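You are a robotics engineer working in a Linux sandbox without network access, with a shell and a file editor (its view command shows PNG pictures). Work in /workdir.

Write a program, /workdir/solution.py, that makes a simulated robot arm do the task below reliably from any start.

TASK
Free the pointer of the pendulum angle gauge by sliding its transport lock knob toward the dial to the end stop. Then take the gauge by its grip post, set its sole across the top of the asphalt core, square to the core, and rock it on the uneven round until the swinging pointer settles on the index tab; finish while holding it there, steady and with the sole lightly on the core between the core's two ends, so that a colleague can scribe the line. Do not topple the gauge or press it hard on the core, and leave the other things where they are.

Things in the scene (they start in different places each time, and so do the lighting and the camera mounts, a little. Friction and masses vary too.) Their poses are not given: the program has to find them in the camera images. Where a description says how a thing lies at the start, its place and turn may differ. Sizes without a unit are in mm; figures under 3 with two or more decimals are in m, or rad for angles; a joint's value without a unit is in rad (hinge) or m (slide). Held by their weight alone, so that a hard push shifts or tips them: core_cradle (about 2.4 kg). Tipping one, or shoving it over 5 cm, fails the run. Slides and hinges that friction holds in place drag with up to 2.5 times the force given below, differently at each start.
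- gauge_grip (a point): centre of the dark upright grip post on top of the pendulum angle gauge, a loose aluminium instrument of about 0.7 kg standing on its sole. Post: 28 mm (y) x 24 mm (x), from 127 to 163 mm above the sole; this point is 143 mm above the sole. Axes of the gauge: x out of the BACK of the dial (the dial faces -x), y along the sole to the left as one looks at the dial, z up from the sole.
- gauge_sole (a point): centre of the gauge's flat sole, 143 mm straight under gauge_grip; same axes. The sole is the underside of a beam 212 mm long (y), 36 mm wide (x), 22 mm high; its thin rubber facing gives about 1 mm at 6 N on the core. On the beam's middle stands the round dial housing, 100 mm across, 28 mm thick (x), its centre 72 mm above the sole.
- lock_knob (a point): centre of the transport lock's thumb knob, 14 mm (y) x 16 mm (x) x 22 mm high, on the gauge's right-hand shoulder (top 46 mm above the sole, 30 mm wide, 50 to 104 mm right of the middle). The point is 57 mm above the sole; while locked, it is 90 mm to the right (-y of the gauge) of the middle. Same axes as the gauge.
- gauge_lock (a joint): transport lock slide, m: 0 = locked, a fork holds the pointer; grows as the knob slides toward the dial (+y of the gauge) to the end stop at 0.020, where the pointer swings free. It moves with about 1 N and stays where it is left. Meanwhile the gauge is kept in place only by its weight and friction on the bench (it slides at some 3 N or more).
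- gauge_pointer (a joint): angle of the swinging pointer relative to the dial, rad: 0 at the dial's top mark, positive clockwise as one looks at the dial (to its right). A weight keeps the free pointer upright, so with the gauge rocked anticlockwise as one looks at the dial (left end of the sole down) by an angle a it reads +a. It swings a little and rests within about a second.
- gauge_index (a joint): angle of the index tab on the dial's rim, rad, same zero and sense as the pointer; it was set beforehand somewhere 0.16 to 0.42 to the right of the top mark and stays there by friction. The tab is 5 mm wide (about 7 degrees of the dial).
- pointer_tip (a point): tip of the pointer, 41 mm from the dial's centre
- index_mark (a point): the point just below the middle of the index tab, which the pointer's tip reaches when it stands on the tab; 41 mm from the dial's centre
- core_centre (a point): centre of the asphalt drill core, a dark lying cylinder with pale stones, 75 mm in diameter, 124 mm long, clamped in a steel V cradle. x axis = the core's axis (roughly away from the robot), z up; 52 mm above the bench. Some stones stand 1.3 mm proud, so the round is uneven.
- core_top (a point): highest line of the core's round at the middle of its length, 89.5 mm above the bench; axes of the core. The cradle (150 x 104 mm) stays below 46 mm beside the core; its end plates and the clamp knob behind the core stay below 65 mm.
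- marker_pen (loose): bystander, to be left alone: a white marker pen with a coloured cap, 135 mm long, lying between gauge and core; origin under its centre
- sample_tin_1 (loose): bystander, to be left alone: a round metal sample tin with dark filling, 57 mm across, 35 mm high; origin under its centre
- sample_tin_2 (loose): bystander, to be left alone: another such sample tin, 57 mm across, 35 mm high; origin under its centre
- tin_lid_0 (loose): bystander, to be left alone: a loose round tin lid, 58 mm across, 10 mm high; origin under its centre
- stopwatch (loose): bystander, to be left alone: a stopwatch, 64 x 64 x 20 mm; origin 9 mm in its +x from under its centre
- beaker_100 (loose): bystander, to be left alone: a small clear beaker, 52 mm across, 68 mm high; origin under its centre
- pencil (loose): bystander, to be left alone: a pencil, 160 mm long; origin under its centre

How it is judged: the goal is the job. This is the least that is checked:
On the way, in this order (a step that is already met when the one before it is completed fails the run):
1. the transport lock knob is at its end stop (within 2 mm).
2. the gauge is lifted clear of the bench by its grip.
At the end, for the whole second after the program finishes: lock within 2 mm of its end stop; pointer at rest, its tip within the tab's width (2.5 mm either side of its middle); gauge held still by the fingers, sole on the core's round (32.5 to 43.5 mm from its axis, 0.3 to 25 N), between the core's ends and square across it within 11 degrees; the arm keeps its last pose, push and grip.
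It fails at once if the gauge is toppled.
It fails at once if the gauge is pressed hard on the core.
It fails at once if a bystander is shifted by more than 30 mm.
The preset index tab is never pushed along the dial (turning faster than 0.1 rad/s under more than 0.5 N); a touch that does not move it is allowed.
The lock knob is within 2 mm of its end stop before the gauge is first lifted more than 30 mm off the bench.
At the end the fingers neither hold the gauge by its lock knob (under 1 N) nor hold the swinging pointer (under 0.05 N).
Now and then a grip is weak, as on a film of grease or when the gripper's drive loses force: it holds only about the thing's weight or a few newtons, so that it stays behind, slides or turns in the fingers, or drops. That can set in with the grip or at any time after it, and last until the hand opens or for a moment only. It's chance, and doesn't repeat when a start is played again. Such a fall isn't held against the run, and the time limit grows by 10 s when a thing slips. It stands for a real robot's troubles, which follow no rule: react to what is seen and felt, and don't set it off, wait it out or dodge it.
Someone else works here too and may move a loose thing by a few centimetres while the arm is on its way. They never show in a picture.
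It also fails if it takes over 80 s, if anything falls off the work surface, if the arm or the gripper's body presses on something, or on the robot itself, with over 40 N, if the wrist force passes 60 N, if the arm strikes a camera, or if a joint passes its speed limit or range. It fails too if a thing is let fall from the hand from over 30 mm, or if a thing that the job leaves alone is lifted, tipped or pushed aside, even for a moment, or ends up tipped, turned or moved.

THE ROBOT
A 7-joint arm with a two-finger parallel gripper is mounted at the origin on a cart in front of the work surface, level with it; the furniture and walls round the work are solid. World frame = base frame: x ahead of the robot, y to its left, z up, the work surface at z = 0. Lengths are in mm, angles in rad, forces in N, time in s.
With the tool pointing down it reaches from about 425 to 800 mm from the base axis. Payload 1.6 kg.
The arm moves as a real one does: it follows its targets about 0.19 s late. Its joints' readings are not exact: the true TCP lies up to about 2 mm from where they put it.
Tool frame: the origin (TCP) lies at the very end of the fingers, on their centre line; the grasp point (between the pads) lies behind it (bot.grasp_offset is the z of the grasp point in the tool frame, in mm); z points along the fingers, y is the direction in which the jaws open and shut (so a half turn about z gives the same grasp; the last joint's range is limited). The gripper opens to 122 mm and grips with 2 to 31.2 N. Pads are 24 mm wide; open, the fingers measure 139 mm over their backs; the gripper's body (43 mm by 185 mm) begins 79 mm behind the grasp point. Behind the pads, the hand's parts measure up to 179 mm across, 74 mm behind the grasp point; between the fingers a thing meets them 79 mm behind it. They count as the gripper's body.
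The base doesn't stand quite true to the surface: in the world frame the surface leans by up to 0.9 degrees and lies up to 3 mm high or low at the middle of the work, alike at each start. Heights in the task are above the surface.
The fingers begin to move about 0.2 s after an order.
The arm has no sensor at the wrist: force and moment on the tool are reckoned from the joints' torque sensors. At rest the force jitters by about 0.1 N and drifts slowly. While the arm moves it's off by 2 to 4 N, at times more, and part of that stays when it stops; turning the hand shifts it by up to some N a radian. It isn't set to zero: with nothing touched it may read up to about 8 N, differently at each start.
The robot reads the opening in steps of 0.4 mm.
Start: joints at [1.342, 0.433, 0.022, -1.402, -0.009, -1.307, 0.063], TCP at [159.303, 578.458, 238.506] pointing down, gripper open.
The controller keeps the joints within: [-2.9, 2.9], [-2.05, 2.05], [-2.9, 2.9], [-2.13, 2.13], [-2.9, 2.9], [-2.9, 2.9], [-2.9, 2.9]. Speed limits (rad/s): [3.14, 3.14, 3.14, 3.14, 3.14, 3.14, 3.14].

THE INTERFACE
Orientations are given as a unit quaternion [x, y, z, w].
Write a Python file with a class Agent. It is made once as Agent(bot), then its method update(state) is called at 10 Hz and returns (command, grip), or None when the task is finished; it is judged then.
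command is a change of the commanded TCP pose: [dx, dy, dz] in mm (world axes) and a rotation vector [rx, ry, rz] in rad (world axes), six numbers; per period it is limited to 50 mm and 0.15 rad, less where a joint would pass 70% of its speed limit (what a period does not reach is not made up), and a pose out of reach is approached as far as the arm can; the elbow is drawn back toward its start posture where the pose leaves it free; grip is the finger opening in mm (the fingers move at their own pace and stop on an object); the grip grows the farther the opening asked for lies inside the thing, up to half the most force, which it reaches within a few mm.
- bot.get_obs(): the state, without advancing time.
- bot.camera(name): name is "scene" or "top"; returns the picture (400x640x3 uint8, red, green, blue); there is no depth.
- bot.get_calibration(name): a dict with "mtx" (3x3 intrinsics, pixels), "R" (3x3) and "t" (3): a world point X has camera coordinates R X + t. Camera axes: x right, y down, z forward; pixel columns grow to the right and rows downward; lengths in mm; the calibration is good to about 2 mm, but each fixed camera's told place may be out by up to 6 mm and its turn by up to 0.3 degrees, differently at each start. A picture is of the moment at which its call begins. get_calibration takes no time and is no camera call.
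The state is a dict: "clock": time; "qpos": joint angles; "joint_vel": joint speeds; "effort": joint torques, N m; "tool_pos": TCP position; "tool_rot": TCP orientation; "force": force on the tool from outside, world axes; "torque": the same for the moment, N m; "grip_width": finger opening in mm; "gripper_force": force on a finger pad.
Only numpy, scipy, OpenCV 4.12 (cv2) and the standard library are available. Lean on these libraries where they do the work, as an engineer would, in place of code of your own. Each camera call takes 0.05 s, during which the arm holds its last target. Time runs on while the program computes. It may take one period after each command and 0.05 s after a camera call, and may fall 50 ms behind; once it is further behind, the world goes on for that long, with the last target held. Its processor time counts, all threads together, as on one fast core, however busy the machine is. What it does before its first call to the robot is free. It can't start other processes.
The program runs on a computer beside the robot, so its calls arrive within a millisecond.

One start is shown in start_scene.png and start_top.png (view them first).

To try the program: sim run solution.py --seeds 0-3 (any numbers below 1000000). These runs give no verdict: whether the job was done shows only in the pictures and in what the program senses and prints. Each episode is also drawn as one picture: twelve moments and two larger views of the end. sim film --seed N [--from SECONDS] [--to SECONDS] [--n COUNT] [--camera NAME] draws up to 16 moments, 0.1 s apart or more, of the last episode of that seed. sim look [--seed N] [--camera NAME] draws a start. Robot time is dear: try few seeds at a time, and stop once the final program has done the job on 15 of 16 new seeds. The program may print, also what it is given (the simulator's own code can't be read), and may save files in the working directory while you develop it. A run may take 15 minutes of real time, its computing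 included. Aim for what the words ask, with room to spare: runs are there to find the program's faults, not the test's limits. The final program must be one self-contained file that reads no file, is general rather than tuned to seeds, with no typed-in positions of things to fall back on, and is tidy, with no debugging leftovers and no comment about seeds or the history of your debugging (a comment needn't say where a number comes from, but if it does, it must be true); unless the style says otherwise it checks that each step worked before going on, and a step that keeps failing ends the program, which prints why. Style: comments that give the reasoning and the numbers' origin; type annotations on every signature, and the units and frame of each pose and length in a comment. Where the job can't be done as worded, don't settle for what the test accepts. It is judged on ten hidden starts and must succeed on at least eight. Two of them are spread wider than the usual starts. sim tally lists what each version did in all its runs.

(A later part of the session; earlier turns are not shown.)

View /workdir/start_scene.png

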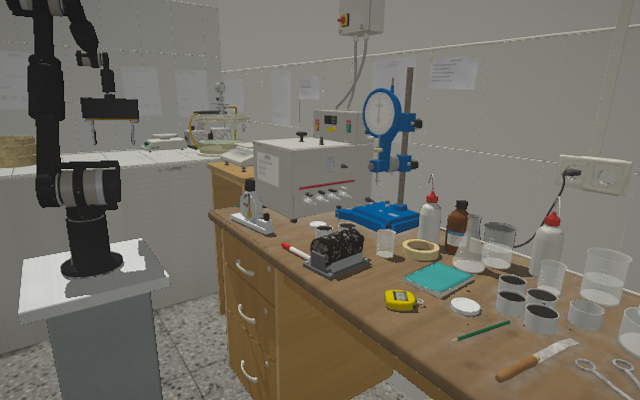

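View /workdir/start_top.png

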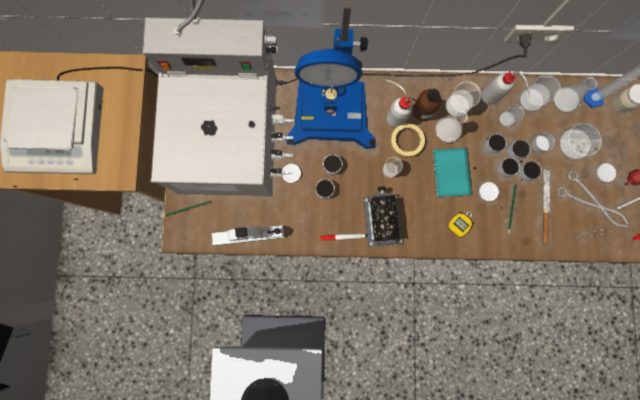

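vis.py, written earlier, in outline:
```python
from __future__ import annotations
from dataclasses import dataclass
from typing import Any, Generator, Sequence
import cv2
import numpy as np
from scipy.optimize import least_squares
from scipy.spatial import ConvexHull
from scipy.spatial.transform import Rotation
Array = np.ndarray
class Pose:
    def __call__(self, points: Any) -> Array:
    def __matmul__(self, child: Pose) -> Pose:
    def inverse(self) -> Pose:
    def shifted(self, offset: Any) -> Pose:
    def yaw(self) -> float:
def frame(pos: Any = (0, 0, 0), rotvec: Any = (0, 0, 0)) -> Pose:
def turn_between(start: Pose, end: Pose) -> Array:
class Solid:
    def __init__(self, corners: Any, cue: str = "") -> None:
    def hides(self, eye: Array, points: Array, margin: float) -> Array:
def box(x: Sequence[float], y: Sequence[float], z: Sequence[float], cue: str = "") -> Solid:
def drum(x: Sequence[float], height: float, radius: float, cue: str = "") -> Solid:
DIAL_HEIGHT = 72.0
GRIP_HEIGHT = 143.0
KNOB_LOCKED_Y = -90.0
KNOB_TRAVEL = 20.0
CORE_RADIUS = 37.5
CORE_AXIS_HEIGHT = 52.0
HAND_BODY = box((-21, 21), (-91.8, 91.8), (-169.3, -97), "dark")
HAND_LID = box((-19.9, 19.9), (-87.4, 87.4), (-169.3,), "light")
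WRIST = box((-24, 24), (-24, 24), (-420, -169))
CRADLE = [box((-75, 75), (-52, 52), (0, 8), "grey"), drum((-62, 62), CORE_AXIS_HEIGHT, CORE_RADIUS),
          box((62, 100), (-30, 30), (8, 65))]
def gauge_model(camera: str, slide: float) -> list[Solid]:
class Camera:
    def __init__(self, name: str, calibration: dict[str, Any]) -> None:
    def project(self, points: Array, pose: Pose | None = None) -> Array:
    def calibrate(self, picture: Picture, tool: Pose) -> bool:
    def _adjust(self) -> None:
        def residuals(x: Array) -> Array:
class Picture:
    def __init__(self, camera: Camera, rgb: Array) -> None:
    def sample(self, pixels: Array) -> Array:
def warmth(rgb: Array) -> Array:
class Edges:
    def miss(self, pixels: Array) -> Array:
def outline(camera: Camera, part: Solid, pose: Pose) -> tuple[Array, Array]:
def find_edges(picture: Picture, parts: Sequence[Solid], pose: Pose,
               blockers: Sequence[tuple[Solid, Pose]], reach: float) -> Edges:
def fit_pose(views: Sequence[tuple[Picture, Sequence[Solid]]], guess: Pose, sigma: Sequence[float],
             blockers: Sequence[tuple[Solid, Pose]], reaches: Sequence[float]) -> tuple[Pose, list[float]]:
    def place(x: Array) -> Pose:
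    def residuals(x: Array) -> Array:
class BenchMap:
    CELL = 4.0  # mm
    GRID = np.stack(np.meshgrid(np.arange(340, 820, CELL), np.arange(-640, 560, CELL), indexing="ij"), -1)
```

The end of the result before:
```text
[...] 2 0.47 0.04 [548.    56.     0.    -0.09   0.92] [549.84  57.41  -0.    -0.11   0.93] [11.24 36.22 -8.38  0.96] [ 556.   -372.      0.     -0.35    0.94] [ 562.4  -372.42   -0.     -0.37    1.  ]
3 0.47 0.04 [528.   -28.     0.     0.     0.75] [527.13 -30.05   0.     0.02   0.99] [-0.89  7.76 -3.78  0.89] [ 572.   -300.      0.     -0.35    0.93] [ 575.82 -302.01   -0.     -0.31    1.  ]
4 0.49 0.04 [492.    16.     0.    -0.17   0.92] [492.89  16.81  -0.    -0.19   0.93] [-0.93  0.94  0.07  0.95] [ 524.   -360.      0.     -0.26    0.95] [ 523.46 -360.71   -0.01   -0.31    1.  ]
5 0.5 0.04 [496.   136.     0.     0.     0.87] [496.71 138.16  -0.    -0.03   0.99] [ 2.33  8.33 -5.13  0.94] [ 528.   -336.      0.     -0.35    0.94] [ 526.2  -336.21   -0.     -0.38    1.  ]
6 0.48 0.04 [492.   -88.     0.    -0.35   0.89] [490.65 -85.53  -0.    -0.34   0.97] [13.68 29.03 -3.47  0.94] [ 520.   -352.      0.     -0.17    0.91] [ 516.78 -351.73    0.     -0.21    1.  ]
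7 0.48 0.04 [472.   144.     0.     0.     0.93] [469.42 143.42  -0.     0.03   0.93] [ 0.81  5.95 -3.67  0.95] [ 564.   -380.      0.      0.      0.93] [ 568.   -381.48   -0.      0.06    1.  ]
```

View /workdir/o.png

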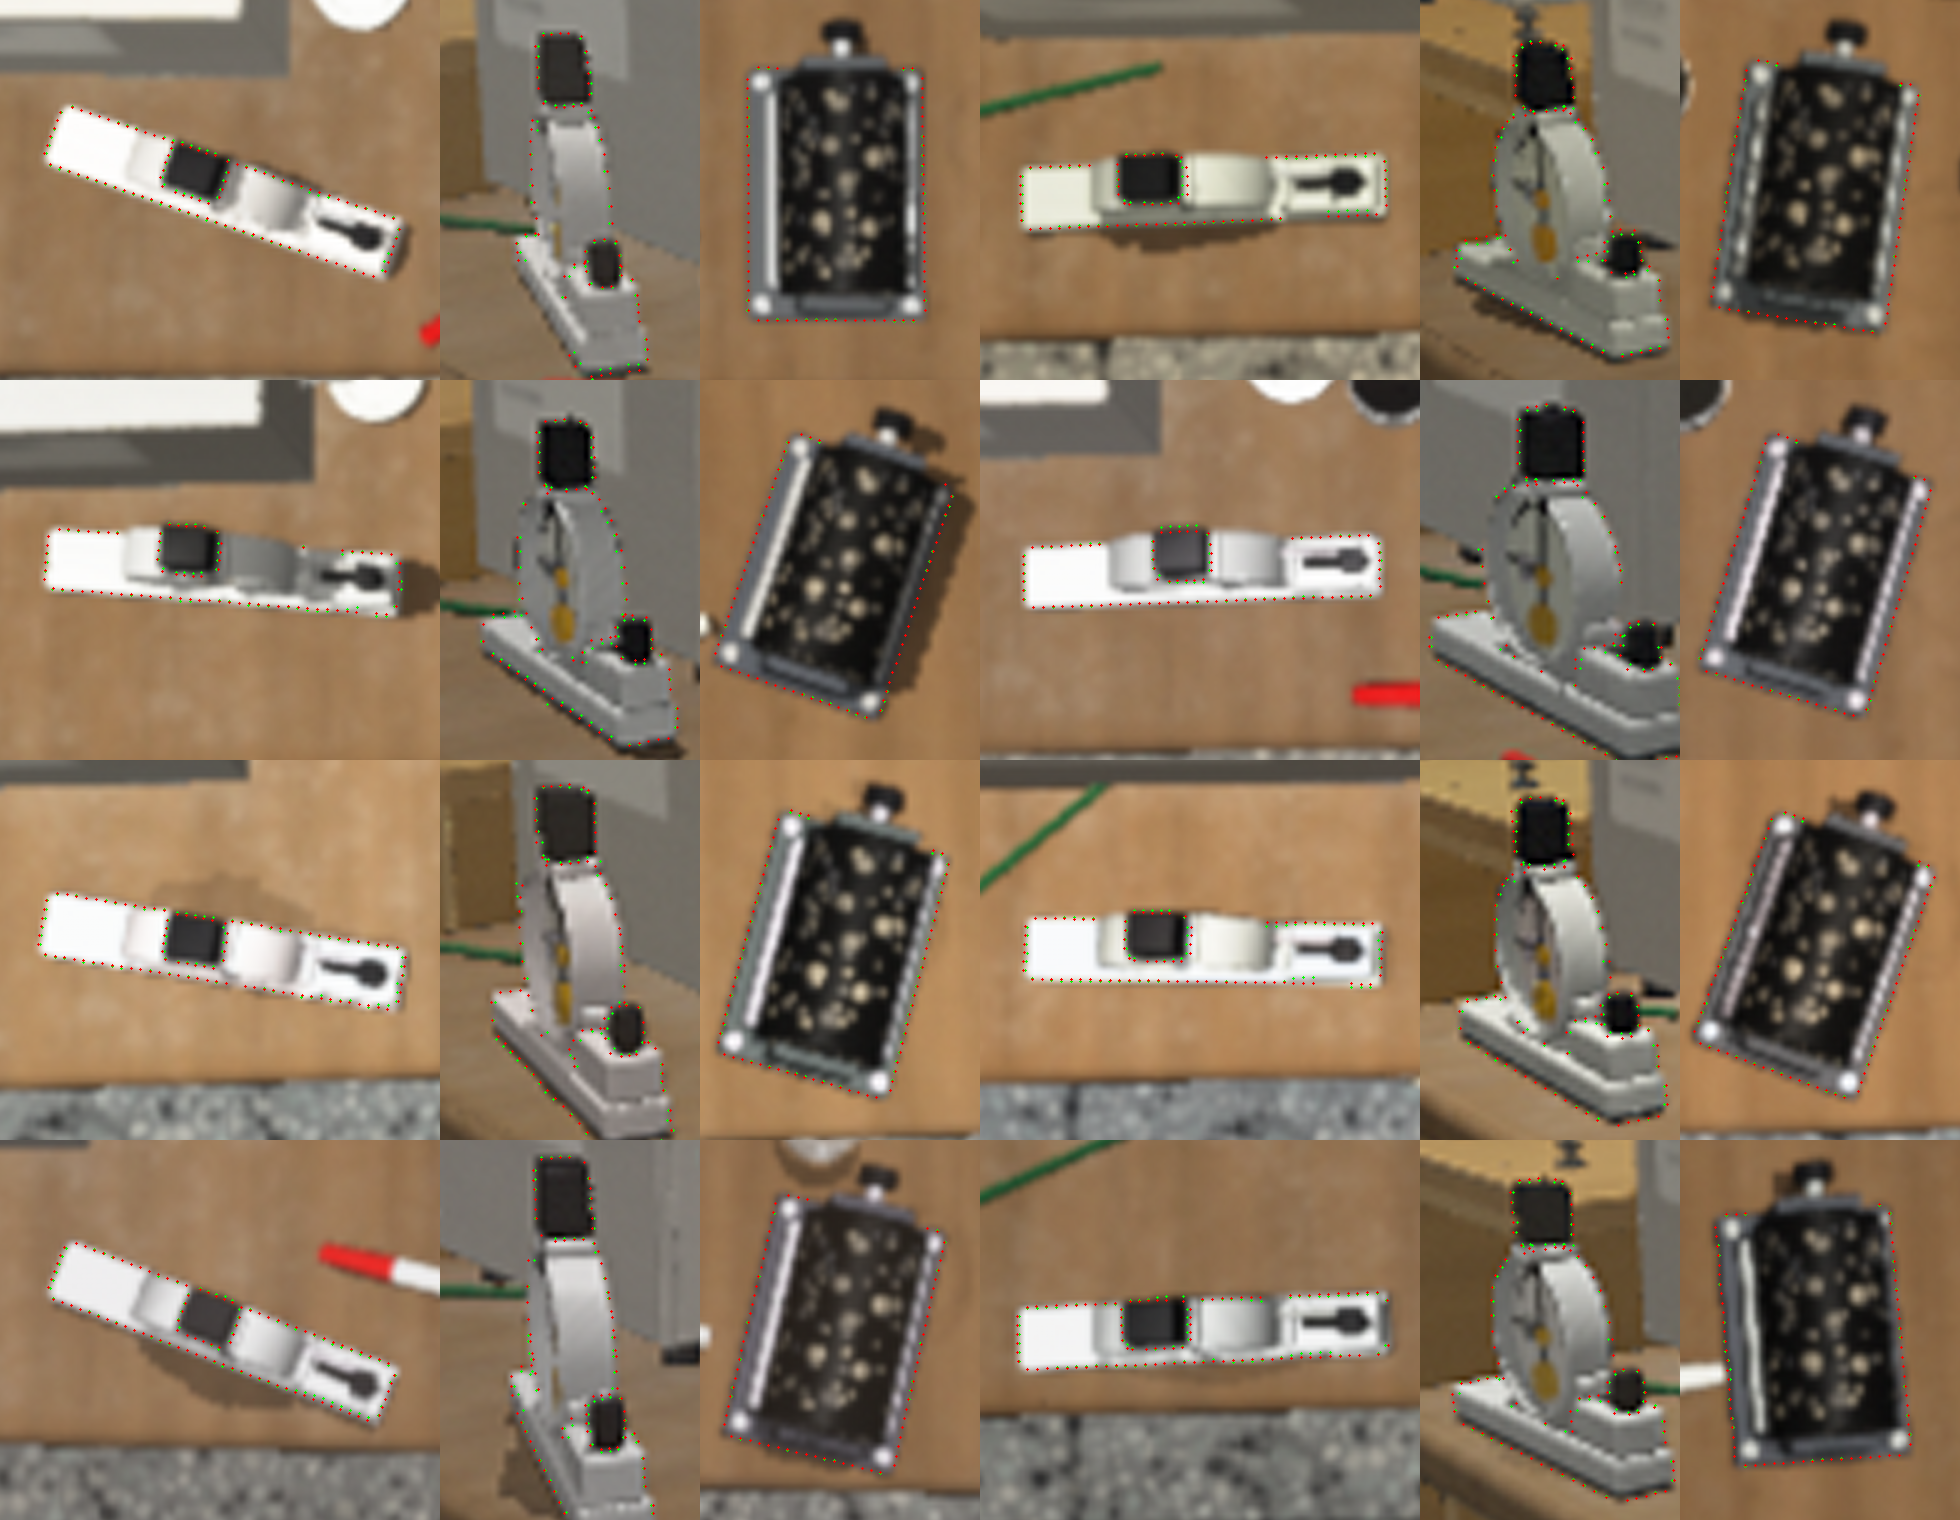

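```bash
cd /workdir; cat > ag.py <<'E'


Steps = Generator[Array, None, Any]
PERIOD = 0.1
DOWN = frame(rotvec=(np.pi, 0, 0))


class Failure(Exception):
    pass


def level(pose):
    return frame(pose.pos, (0, 0, pose.yaw))


class Agent:
    def __init__(self, bot: Any) -> None:
        self.bot = bot
        self.cameras = {name: Camera(name, bot.get_calibration(name)) for name in ("top", "scene")}
        self.state = bot.get_obs()
        self.target = self.tool
        self.opening = 122.0
        self.slide = 0.0
        self.steps = self.job()

    def update(self, state):
        self.state = state
        try:
            return next(self.steps), self.opening
        except StopIteration:
            return None

    @property
    def tool(self) -> Pose:
        return Pose(Rotation.from_quat(self.state["tool_rot"]).as_matrix(), np.array(self.state["tool_pos"], float))

    def command(self, pose):
        step = np.r_[pose.pos - self.target.pos, turn_between(self.target, pose)]
        self.target = pose
        yield step

    def wait(self, seconds):
        for _ in range(round(seconds / PERIOD)):
            yield from self.command(self.target)

    def move(self, goal, speed=250.0, spin=0.8):
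        start = self.target
        shift, turn = goal.pos - start.pos, turn_between(start, goal)
        count = max(3, int(np.ceil(1.5 * max(np.linalg.norm(shift) / speed, np.linalg.norm(turn) / spin) / PERIOD)))
        for t in np.arange(1, count + 1) / count:
            s = t * t * (3 - 2 * t)
            yield from self.command(Pose(frame(rotvec=s * turn).rot @ start.rot, start.pos + s * shift))

    def look(self, name):
        self.state = self.bot.get_obs()
        return Picture(self.cameras[name], self.bot.camera(name))

    def hand(self):
        tool = self.tool
        half = self.state["grip_width"] / 2
        return [(HAND_BODY, tool), (WRIST, tool)] + [(box((-12, 12), (s * half, s * (half + 8.5)), (-97, 0)), tool) for s in (-1, 1)]

    def survey(self):
        pictures = [self.look(name) for name in self.cameras]
        for picture in pictures:
            ok = picture.camera.calibrate(picture, self.tool)
            self.say('cal', picture.camera.name, ok, len(picture.camera.sightings[-1].points) if ok else 0, picture.camera.sightings[-1].share if ok else 0)
        return pictures

    def say(self, *a):
        print(round(self.state['clock'], 1), *a)

    def find_gauge(self, pictures):
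        rough, score = BenchMap(pictures[0]).search(GAUGE_LOOK)
        views = [(p, gauge_model(p.camera.name, self.slide)) for p in pictures]
        rough, _ = fit_pose(views[:1], rough, [8, 8, .1, .001, .001, .1], self.hand(), [2, 0])
        pose, shares = fit_pose(views, rough, [8, 8, 5, .008, .008, .1], self.hand(), [2.5, 1, 0])
        self.say('gauge', score, pose.pos, Rotation.from_matrix(pose.rot).as_euler('xyz')*1000, shares)
        return pose

    def err(self, tag):
        self.say(tag, self.tool.pos - self.target.pos, turn_between(self.target, self.tool) * 1000, self.state['force'], self.state['qpos'], self.state['grip_width'], self.state['gripper_force'])

    def job(self):
        np.set_printoptions(suppress=True, precision=2, linewidth=200)
        bench = BenchMap(self.look("top"))
        self.gauge, _ = bench.search(GAUGE_LOOK)
        core, _ = bench.search(CORE_LOOK)
        self.opening = 0
        look = frame(self.gauge.pos + [-95, 0, 200]) @ DOWN
        yield from self.move(look, 350)
        yield from self.wait(1.0)
        self.err('look')
        self.target = self.tool
        g = self.gauge = self.find_gauge(self.survey())
        lean = frame(rotvec=(np.pi + 0.35, 0, 0))
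        at = lambda y, z: g @ frame((0, y, z)) @ lean
        yield from self.move(at(-120, 185))
        yield from self.move(at(-120, 57), 150)
        yield from self.wait(0.6)
        self.err('prepush')
        self.survey()
        yield from self.move(at(-81, 57), 25)
        yield from self.wait(0.6)
        self.err('pushed')
        self.survey()
        yield from self.move(at(-100, 57), 100)
        yield from self.move(at(-120, 185), 200)
        self.opening = 64
        yield from self.move(frame(self.gauge.pos + [-95, 0, 200]) @ DOWN)
        yield from self.wait(0.6)
        self.slide = 20
        g2 = self.find_gauge(self.survey())
        self.say('shift', (g.inverse() @ g2).pos)
        g = g2
        yield from self.move(g @ frame((0, 0, 190)) @ DOWN)
        yield from self.move(g @ frame((0, 0, 133)) @ DOWN, 100)
        yield from self.wait(0.8)
        self.err('pregrasp')
        self.survey()
        self.opening = 10
        yield from self.wait(1.0)
        self.err('grasp')
        self.survey()
        yield from self.move(self.target.shifted((0, 0, 40)), 80)
        yield from self.wait(0.8)
        self.err('lift')
        self.survey()
        yield from self.move(self.target.shifted((0, 0, 80)), 150)
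        for p, yaw, rolls in (((500, -330, 250), .92, (0, .1, .2, .3, .4)), ((200, -730, 350), .92, (0, .15, .3, .45)), ((540, -330, 250), -.2, (0, .3))):
            for r in rolls:
                yield from self.move(frame(p, (0, 0, yaw)) @ frame(rotvec=(np.pi - r, 0, 0)))
                yield from self.wait(1.5)
                self.err('dial')
                self.survey()
E
cat > log.py <<'E'


import pickle as _pk, os as _os
_Base = Agent
class Agent(_Base):
    def __init__(self, bot):
        self.log = []; self.shots = []
        super().__init__(bot)
    def look(self, name):
        p = super().look(name)
        self.shots.append(dict(name=name, st=self.state, rgb=p.rgb.astype(np.uint8), cam=(p.camera.pose.rot, p.camera.pose.pos),
            gauge=(self.gauge.rot, self.gauge.pos) if getattr(self, 'gauge', None) else None))
        return p
    def update(self, state):
        try:
            r = super().update(state)
        except Exception:
            import traceback; print(traceback.format_exc()); r = None
        self.log.append(dict(state, tp=self.target.pos, tr=self.target.rot, op=self.opening))
        if r is None or (state['clock'] > 78 and not hasattr(self, 'dumped')):
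            self.dumped = 1
            k = len([f for f in _os.listdir('/workdir/d') if f.startswith('r')])
            _pk.dump(dict(log=self.log, shots=self.shots, cal={n: self.bot.get_calibration(n) for n in self.cameras}), open(f'/workdir/d/r{k}.pkl', 'wb'))
            print('saved', k)
        return r
E
cat vis.py ag.py log.py > dev.py; sim run dev.py --seeds 1
```

```text
seed 1: ran (51.1 s, 1.35 s of it while the program computed)
  peaks (forces smoothed over 0.04 s; joint_speed as a share of its limit): {'wrist_N': 7.53, 'joint_speed': 0.37}
  printed:
    4.0 look [6.7  1.59 3.58] [-4.56 -7.9  -4.  ] [-4.75 -0.25 -1.46] [ 0.71  0.22 -0.29 -1.82  0.06 -1.11  0.4 ] 0.366 0.0
    4.1 cal top True 37 1.0
    4.1 cal scene True 46 1.0
    4.1 gauge 0.9562358260154724 [506.06 152.93  -1.01] [-14.54   4.99  11.43] [0.9222222222222223, 0.9306930693069307]
    7.4 prepush [-0.9  -0.31 -1.06] [0.15 2.13 0.44] [-4.16 -2.99 -0.64] [-0.03  0.5  -0.05 -1.84  0.47 -0.9  -0.4 ] 0.366 0.0
    7.5 cal top True 29 0.8055555555555556
    7.5 cal scene True 52 0.8813559322033898
    10.5 pushed [-0.87  1.3  -0.21] [0.61 0.75 2.72] [-3.88 -4.52 -0.59] [-0.02  0.48  0.04 -1.86  0.43 -0.85 -0.3 ] 0.366 0.5749166733585298
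    10.6 cal top True 30 0.7894736842105263
    10.6 cal scene True 48 0.8421052631578947
    13.6 cal top True 37 1.0
    13.6 cal scene True 47 1.0
    13.6 gauge 0.8343515396118164 [504.31 158.56  -2.63] [-5.88  9.98 14.16] [0.9111111111111111, 0.9019607843137255]
    13.6 shift [-1.68  5.67 -1.55]
    16.3 pregrasp [-0.96 -0.46 -0.38] [-0.26  1.13 -0.04] [-5.39 -1.77 -0.36] [ 0.37  0.4  -0.   -1.75 -0.   -1.01  0.36] 64.05 0.0
    16.4 cal top True 34 0.8947368421052632
    16.4 cal scene True 43 0.9347826086956522
    17.4 grasp [-1.25 -0.09 -0.71] [0.21 1.1  3.47] [-5.3  -1.23  0.39] [ 0.38  0.4  -0.01 -1.75  0.   -1.01  0.35] 27.816 15.56694209575653
    17.5 cal top True 34 0.8947368421052632
    17.5 cal scene True 43 0.9347826086956522
    19.1 lift [-0.65 -0.24 -0.15] [-0.02  0.37 -0.46] [-4.1  -3.23 -7.62] [ 0.38  0.36 -0.02 -1.69  0.01 -1.1   0.35] 27.816 15.564948320388794
    19.2 cal top True 35 0.9210526315789473
    19.2 cal scene True 46 1.0
    24.5 dial [ 0.22 -0.96 -0.71] [-0.63  0.44 -0.04] [-1.01 -1.5  -7.08] [-0.52  0.43 -0.01 -1.38  0.   -1.33 -1.45] 27.816 15.583345592021942
    24.6 cal top True 28 0.5384615384615384
    24.6 cal scene True 103 1.0
    26.4 dial [-0.45  0.12 -0.24] [-0.82  0.59  0.92] [-1.19 -2.17 -7.65] [-0.51  0.37 -0.02 -1.47 -0.01 -1.2  -1.44] 27.816 15.581733584403992
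    26.5 cal top True 48 0.6956521739130435
    26.5 cal scene True 101 0.9619047619047619
    28.3 dial [-0.68 -0.28 -0.24] [-0.69  0.4  -0.03] [-1.26 -2.43 -7.72] [-0.49  0.32 -0.03 -1.56 -0.02 -1.06 -1.43] 27.816 15.58127760887146
    28.4 cal top True 49 0.7424242424242424
    28.4 cal scene True 100 0.9803921568627451
    30.2 dial [-0.88 -0.49 -0.25] [-0.95  0.63 -0.61] [-0.94 -0.96 -7.39] [-0.47  0.27 -0.05 -1.65 -0.03 -0.92 -1.42] 27.816 15.581928491592407
    30.3 cal top True 38 0.7307692307692307
    30.3 cal scene True 102 1.0
    32.1 dial [-0.96 -0.49 -0.22] [-1.17  0.75 -0.23] [-1.8  -1.53 -6.6 ] [-0.44  0.22 -0.08 -1.74 -0.06 -0.78 -1.39] 27.816 15.595621168613434
    32.2 cal top True 37 0.8043478260869565
    32.2 cal scene True 101 1.0
    36.8 dial [-0.32 -0.94 -2.28] [1.52 0.92 0.18] [-1.19 -3.05 -6.67] [-1.29  0.84  0.13 -0.41 -0.11 -1.89 -2.15] 27.816 15.599826872348785
    36.9 cal top False 0 0
    36.9 cal scene True 179 0.678030303030303
    38.7 dial [-0.72 -0.38 -0.25] [-0.6   0.32 -0.1 ] [-0.82 -1.64 -7.75] [-1.35  0.69  0.15 -0.69 -0.02 -1.64 -2.16] 27.816 15.603402256965637
    38.8 cal top False 0 0
    38.8 cal scene True 165 0.625
    40.6 dial [ 1.36  0.02 -0.03] [-0.54 -2.02  2.9 ] [-1.54 -1.5  -6.07] [-1.42  0.59  0.18 -0.89  0.08 -1.43 -2.21] 27.816 15.607636123895645
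    40.7 cal top False 0 0
    40.7 cal scene True 153 0.583969465648855
    42.5 dial [-0.75 -0.36 -0.23] [-0.56 -0.06  0.06] [-2.97 -1.08 -5.82] [-1.49  0.51  0.19 -1.05  0.19 -1.24 -2.28] 27.816 15.616620630025864
    42.6 cal top False 0 0
    42.6 cal scene True 144 0.5538461538461539
    47.4 dial [-0.69 -0.89 -0.46] [ 0.08  0.84 -0.77] [-5.35 -2.06 -7.41] [-0.52  0.49  0.03 -1.28 -0.02 -1.37 -0.28] 27.816 15.599579215049744
    47.5 cal top True 38 0.6909090909090909
    47.5 cal scene True 73 0.9358974358974359
    49.6 dial [-1.03 -0.19  0.1 ] [-0.1   0.18 -1.01] [-4.24 -1.3  -6.04] [-0.31  0.46 -0.07 -1.39 -0.28 -1.24 -0.09] 27.816 15.608124732971191
    49.7 cal top True 43 0.7818181818181819
    49.7 cal scene True 63 0.8181818181818182
    saved 0
seed 1 drawn, picture: /workdir/pics/film_10_1.png
1 run
```

```bash
cd /workdir; cat > v2.py <<'E'
from vis import *
import pickle,sys
np.set_printoptions(suppress=True,linewidth=200,precision=2)
def load(k):
    D=pickle.load(open(f'd/r{k}.pkl','rb'))
    for s in D['shots']:
        c=Camera(s['name'],D['cal'][s['name']]); c.pose=Pose(*s['cam']); s['pic']=Picture(c,s['rgb'])
        s['tool']=Pose(Rotation.from_quat(s['st']['tool_rot']).as_matrix(),s['st']['tool_pos'])
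    return D
def crop(s,X,mm,n=400,interp=cv2.INTER_CUBIC):
    c=s['pic'].camera; u=c.project(np.array(X,float)); k=n/(mm*c.matrix[0,0]/c.pose.inverse()(X)[2])
    M=np.array([[k,0,n/2-k*u[0]],[0,k,n/2-k*u[1]]])
    im=cv2.warpAffine(s['rgb'],M,(n,n),flags=interp); cv2.putText(im,'%.1f'%s['st']['clock'],(2,14),0,.5,(255,255,0)); return im
def sheet(t,w,f='o.png'):
    t=t+[t[0]*0]*(-len(t)%w); cv2.imwrite(f,np.vstack([np.hstack(t[i:i+w]) for i in range(0,len(t),w)])[:,:,::-1])
if __name__=='__main__':
    D=load(0); S=D['shots']
    sheet([crop(s,Pose(*s['gauge'])([0,-20,90]),300,450) for s in S[1:15]],4,'o2.png')
    sheet([crop(s,s['tool']([0,0,61]),140,480,cv2.INTER_NEAREST) for s in S[15:] if s['name']=='scene'],4)
E
python3 v2.py
```

View /workdir/o.png

View /workdir/o2.png

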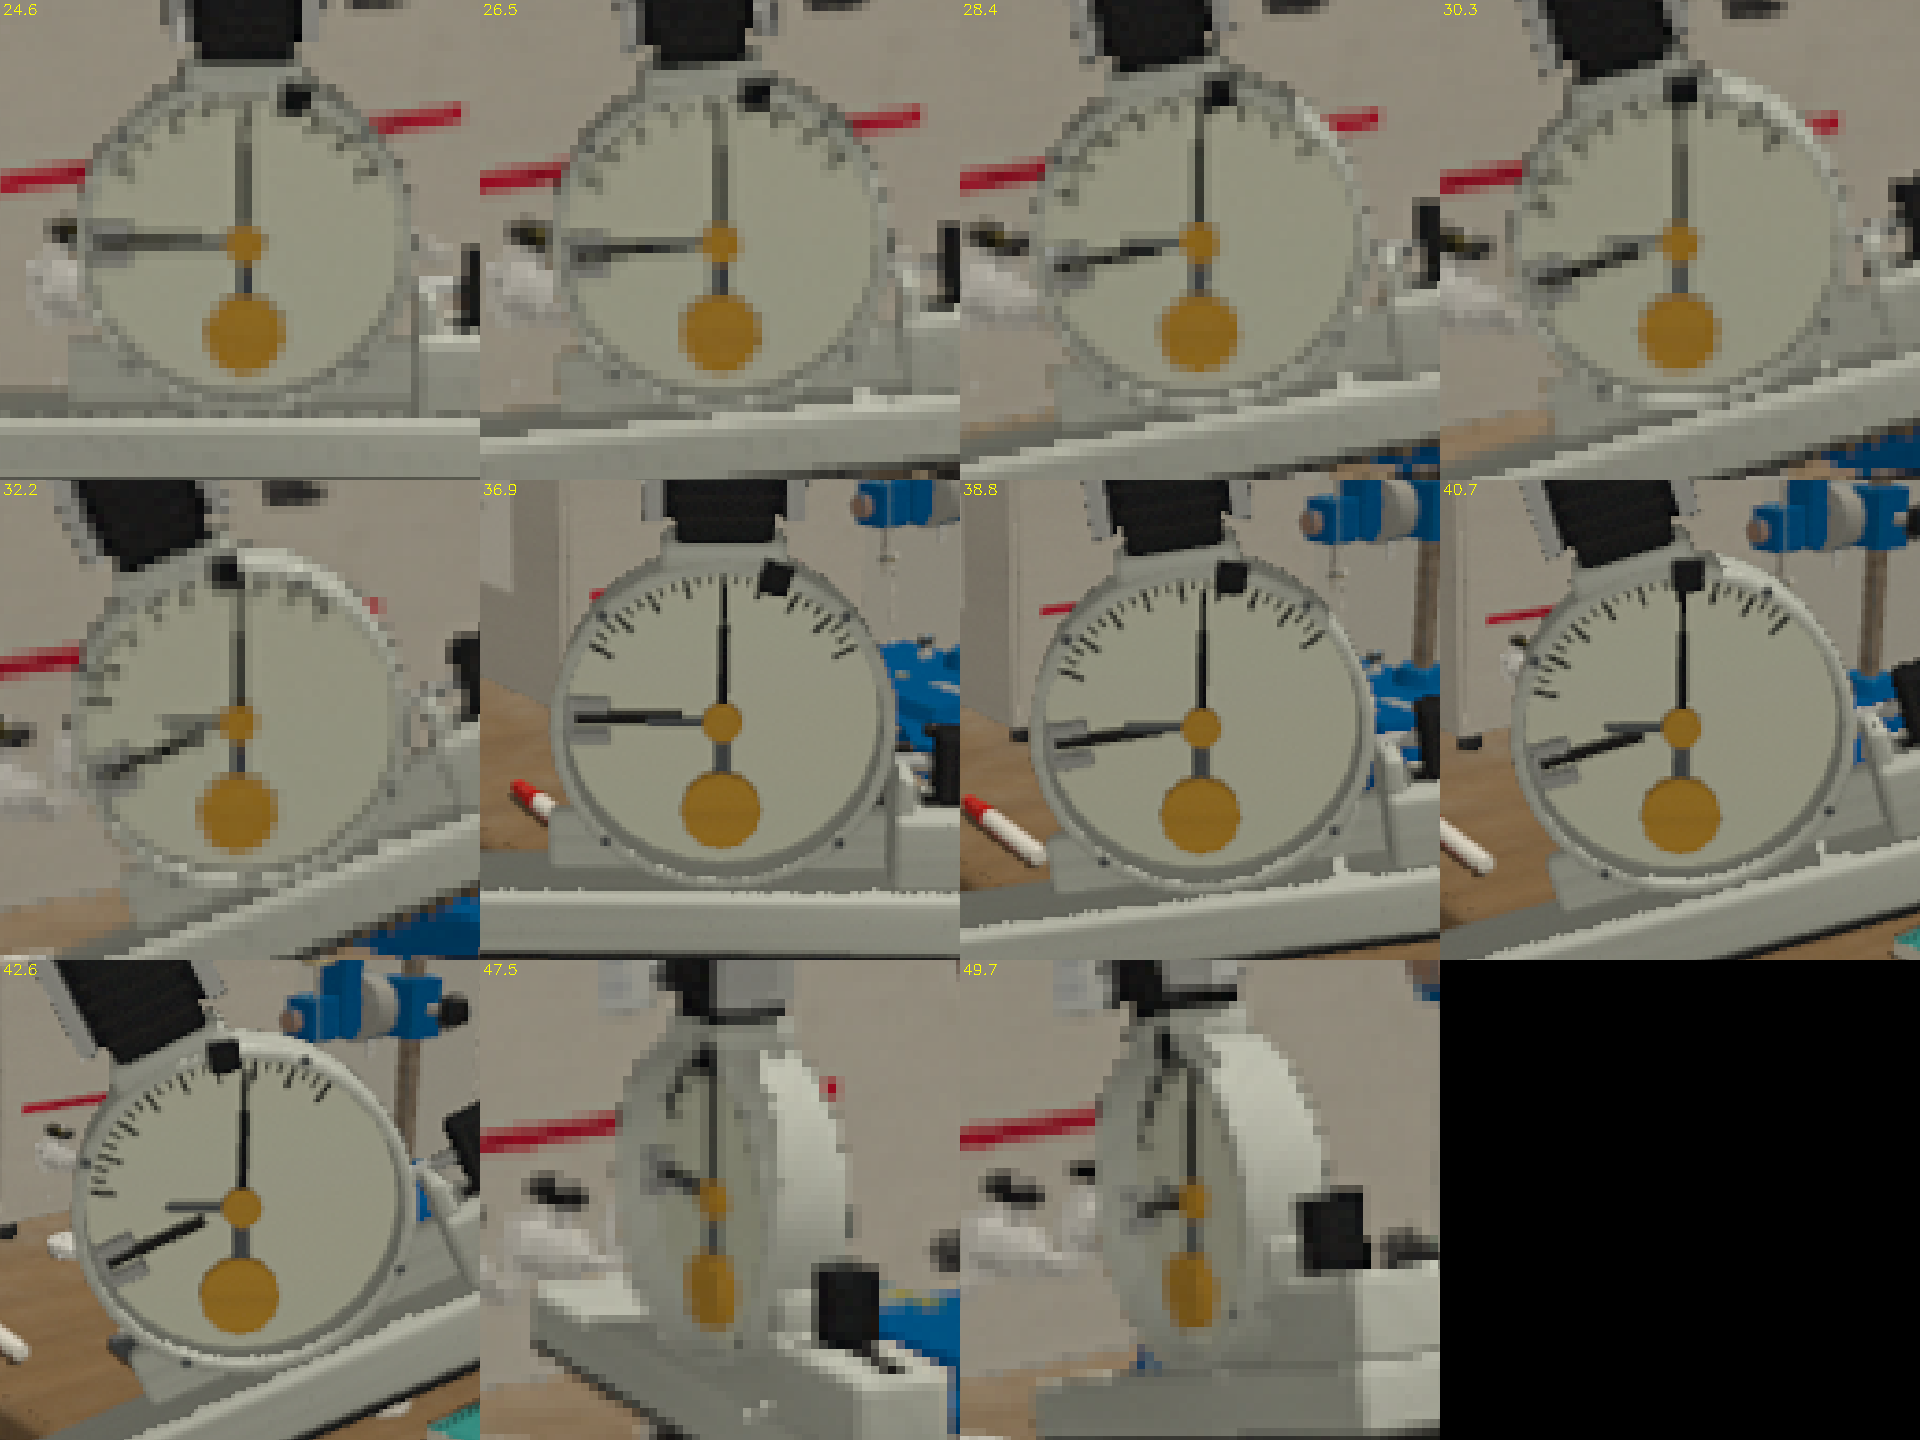

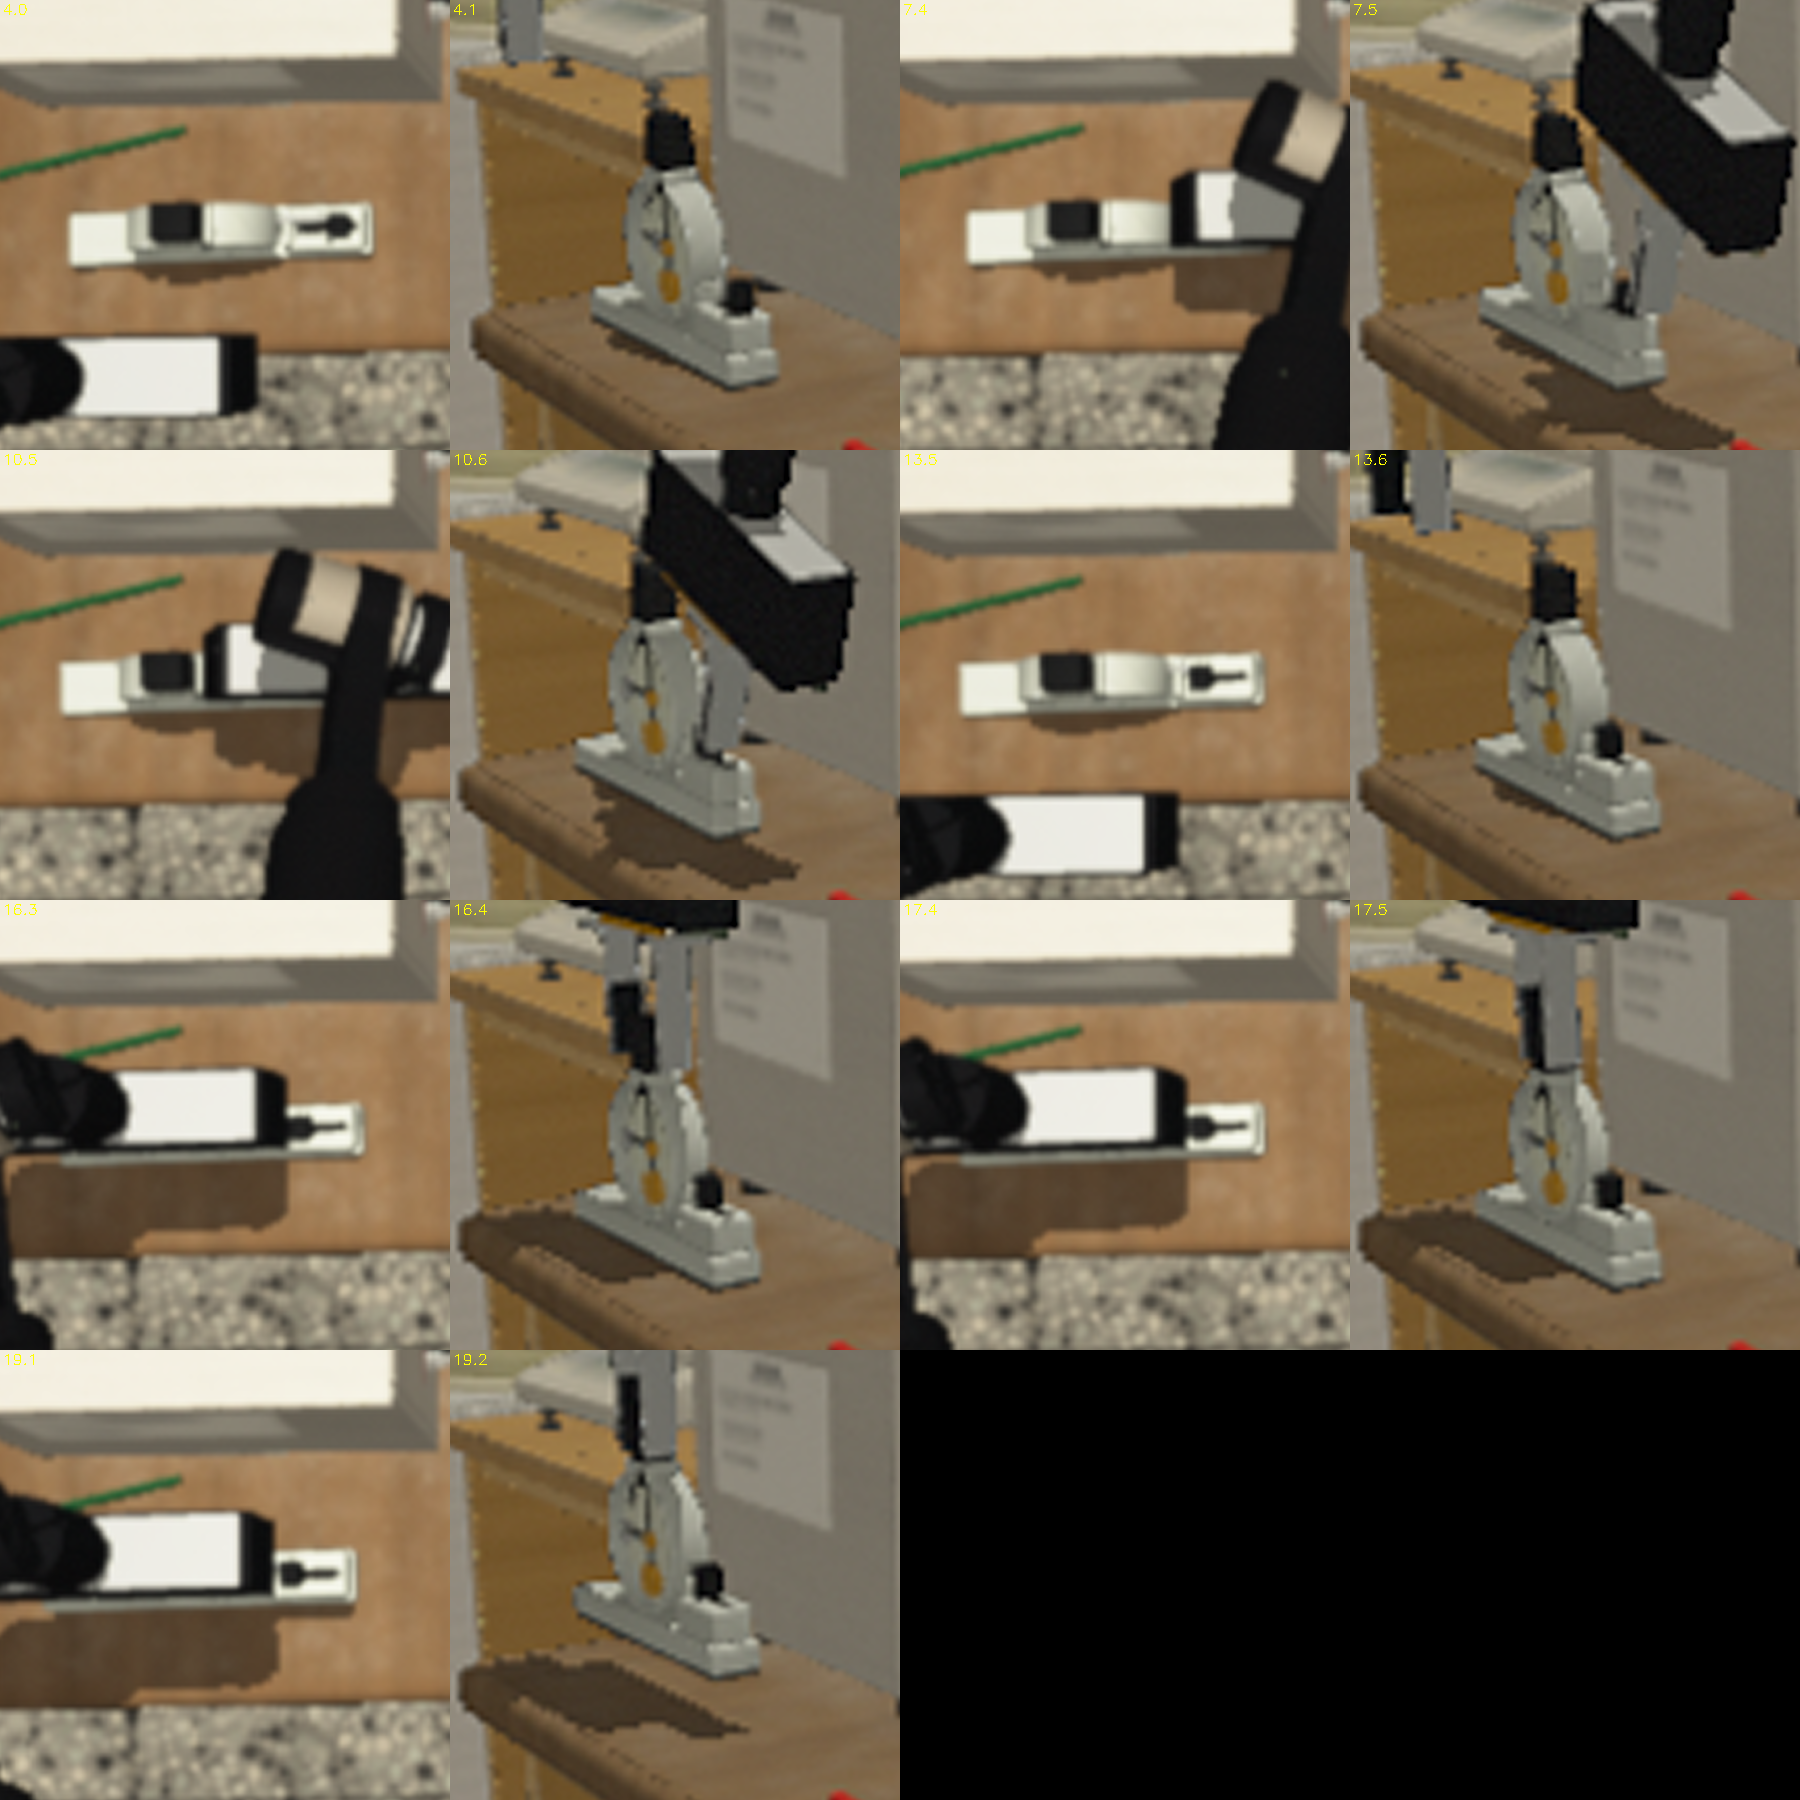

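```bash
cd /workdir; cat > t2.py <<'E'
from v2 import *
D=load(0); S=[s for s in D['shots'][15:] if s['name']=='scene']
y,z=np.meshgrid(np.arange(60,-60,-.5),np.arange(60,-60,-.5))
T=[];obs=[]
for s in S:
    held=Pose(*s['gauge']) ; g=s['tool']@frame(rotvec=(np.pi,0,0))@frame((0,0,-133))
    pic=s['pic']
    g2,sh=fit_pose([(pic,gauge_model('scene',20))],g,[1.5,1,3,.02,.02,.01],[(HAND_BODY,s['tool'])]+[(box((-12,12),(k*14,k*22),(-97,0)),s['tool']) for k in(-1,1)],[3,1,0])
    rel=g.inverse()@g2
    roll=-Rotation.from_matrix(g.rot).as_euler('xyz')[0]
    f=g@frame((-16,0,72))@frame(rotvec=(roll,0,0))
    im=pic.sample(pic.camera.project(f(np.dstack([0*y,y,z]))))
    T.append(cv2.resize(im.astype(np.uint8),(480,480)))
    w=im[...,0]-im[...,2]; base=np.median(w[np.hypot(y,z)<35]); w=(w-base-.25*(w[np.hypot(y,z)<35].max()-base)).clip(0)
    def cen(w): return np.array([(w*y).sum(),(w*z).sum()])/w.sum()
    hub=cen(w*(np.hypot(y,z)<11)); bob=cen(w*(np.hypot(y,z+26)<16)*(np.hypot(y,z)>11))
    r=np.hypot(y-hub[0],z-hub[1]); a=np.arctan2(-(y-hub[0]),z-hub[1])
    L=im.mean(2); face=np.median(L[r<35]); dk=(.6-L/face).clip(0)*(r>38)*(r<51)*(abs(a+roll-.29)<.3)
    tab=cen(dk)-hub
    print('%.2f'%roll,rel.pos,Rotation.from_matrix(rel.rot).as_rotvec()*1000,'hub',hub,'bob',bob-hub,'tab',tab,'r %.1f idx %.3f'%(np.hypot(*tab),roll+np.arctan2(-tab[0],tab[1])),'ptr %.3f'%np.arctan2(bob[0]-hub[0],hub[1]-bob[1]))
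sheet(T,4)
from scipy.optimize import least_squares
E
python3 t2.py
```

View /workdir/o.png

```text
0.00 [ 0.34 -1.1  -1.55] [16.16 41.7  -0.11] hub [-1.39  2.68] bob [  0.05 -26.88] tab [-14.4   42.37] r 44.7 idx 0.328 ptr 0.002
0.10 [ 4.85 -0.69 -1.64] [-3.46 17.46  0.98] hub [0.01 2.78] bob [ -0.02 -26.74] tab [-9.87 43.59] r 44.7 idx 0.323 ptr -0.001
0.20 [ 7.45  0.46 -1.33] [ 0.96 -9.23 -6.08] hub [0.52 3.21] bob [ -0.26 -27.05] tab [-5.05 43.45] r 43.7 idx 0.316 ptr -0.010
0.30 [ 6.42  0.03 -1.73] [-6.12 21.41 -3.79] hub [0.44 2.98] bob [  0.1 -26.7] tab [-0.4  44.28] r 44.3 idx 0.309 ptr 0.004
0.40 [ 6.18  0.88 -2.  ] [-1.38 52.05  3.01] hub [0.87 2.99] bob [ -0.01 -26.86] tab [ 3.69 43.53] r 43.7 idx 0.315 ptr -0.000
-0.00 [ 6.12  0.1  -0.43] [ 8.52 16.29  9.27] hub [-0.31  4.39] bob [  0.23 -26.26] tab [-14.06  41.23] r 43.6 idx 0.327 ptr 0.009
0.15 [ 5.61  0.05 -2.7 ] [-0.14 67.4  -5.25] hub [0.31 2.63] bob [ -0.1  -26.27] tab [-7.36 42.72] r 43.4 idx 0.321 ptr -0.004
0.30 [0.98 1.86 3.91] [-0.91 21.37 -5.42] hub [0.65 2.56] bob [ -0.27 -26.23] tab [-0.75 43.3 ] r 43.3 idx 0.319 ptr -0.010
0.45 [ 9.67  0.45 -2.98] [ -3.31 -13.82 -10.37] hub [0.83 2.47] bob [ -0.03 -26.19] tab [ 5.85 42.66] r 43.1 idx 0.314 ptr -0.001
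0.00 [ 3.68  0.23 -0.31] [ -1.36 -17.23 -23.71] hub [nan nan] bob [nan nan] tab [nan nan] r nan idx nan ptr nan
0.30 [3.56 0.89 0.3 ] [ -8.91  -9.53 -17.48] hub [nan nan] bob [nan nan] tab [nan nan] r nan idx nan ptr nan
/workdir/t2.py:15: RuntimeWarning: invalid value encountered in divide
  def cen(w): return np.array([(w*y).sum(),(w*z).sum()])/w.sum()
numpy/_core/fromnumeric.py:3860: RuntimeWarning: Mean of empty slice.
  return _methods._mean(a, axis=axis, dtype=dtype,
numpy/_core/_methods.py:144: RuntimeWarning: invalid value encountered in divide
  ret = ret.dtype.type(ret / rcount)
```

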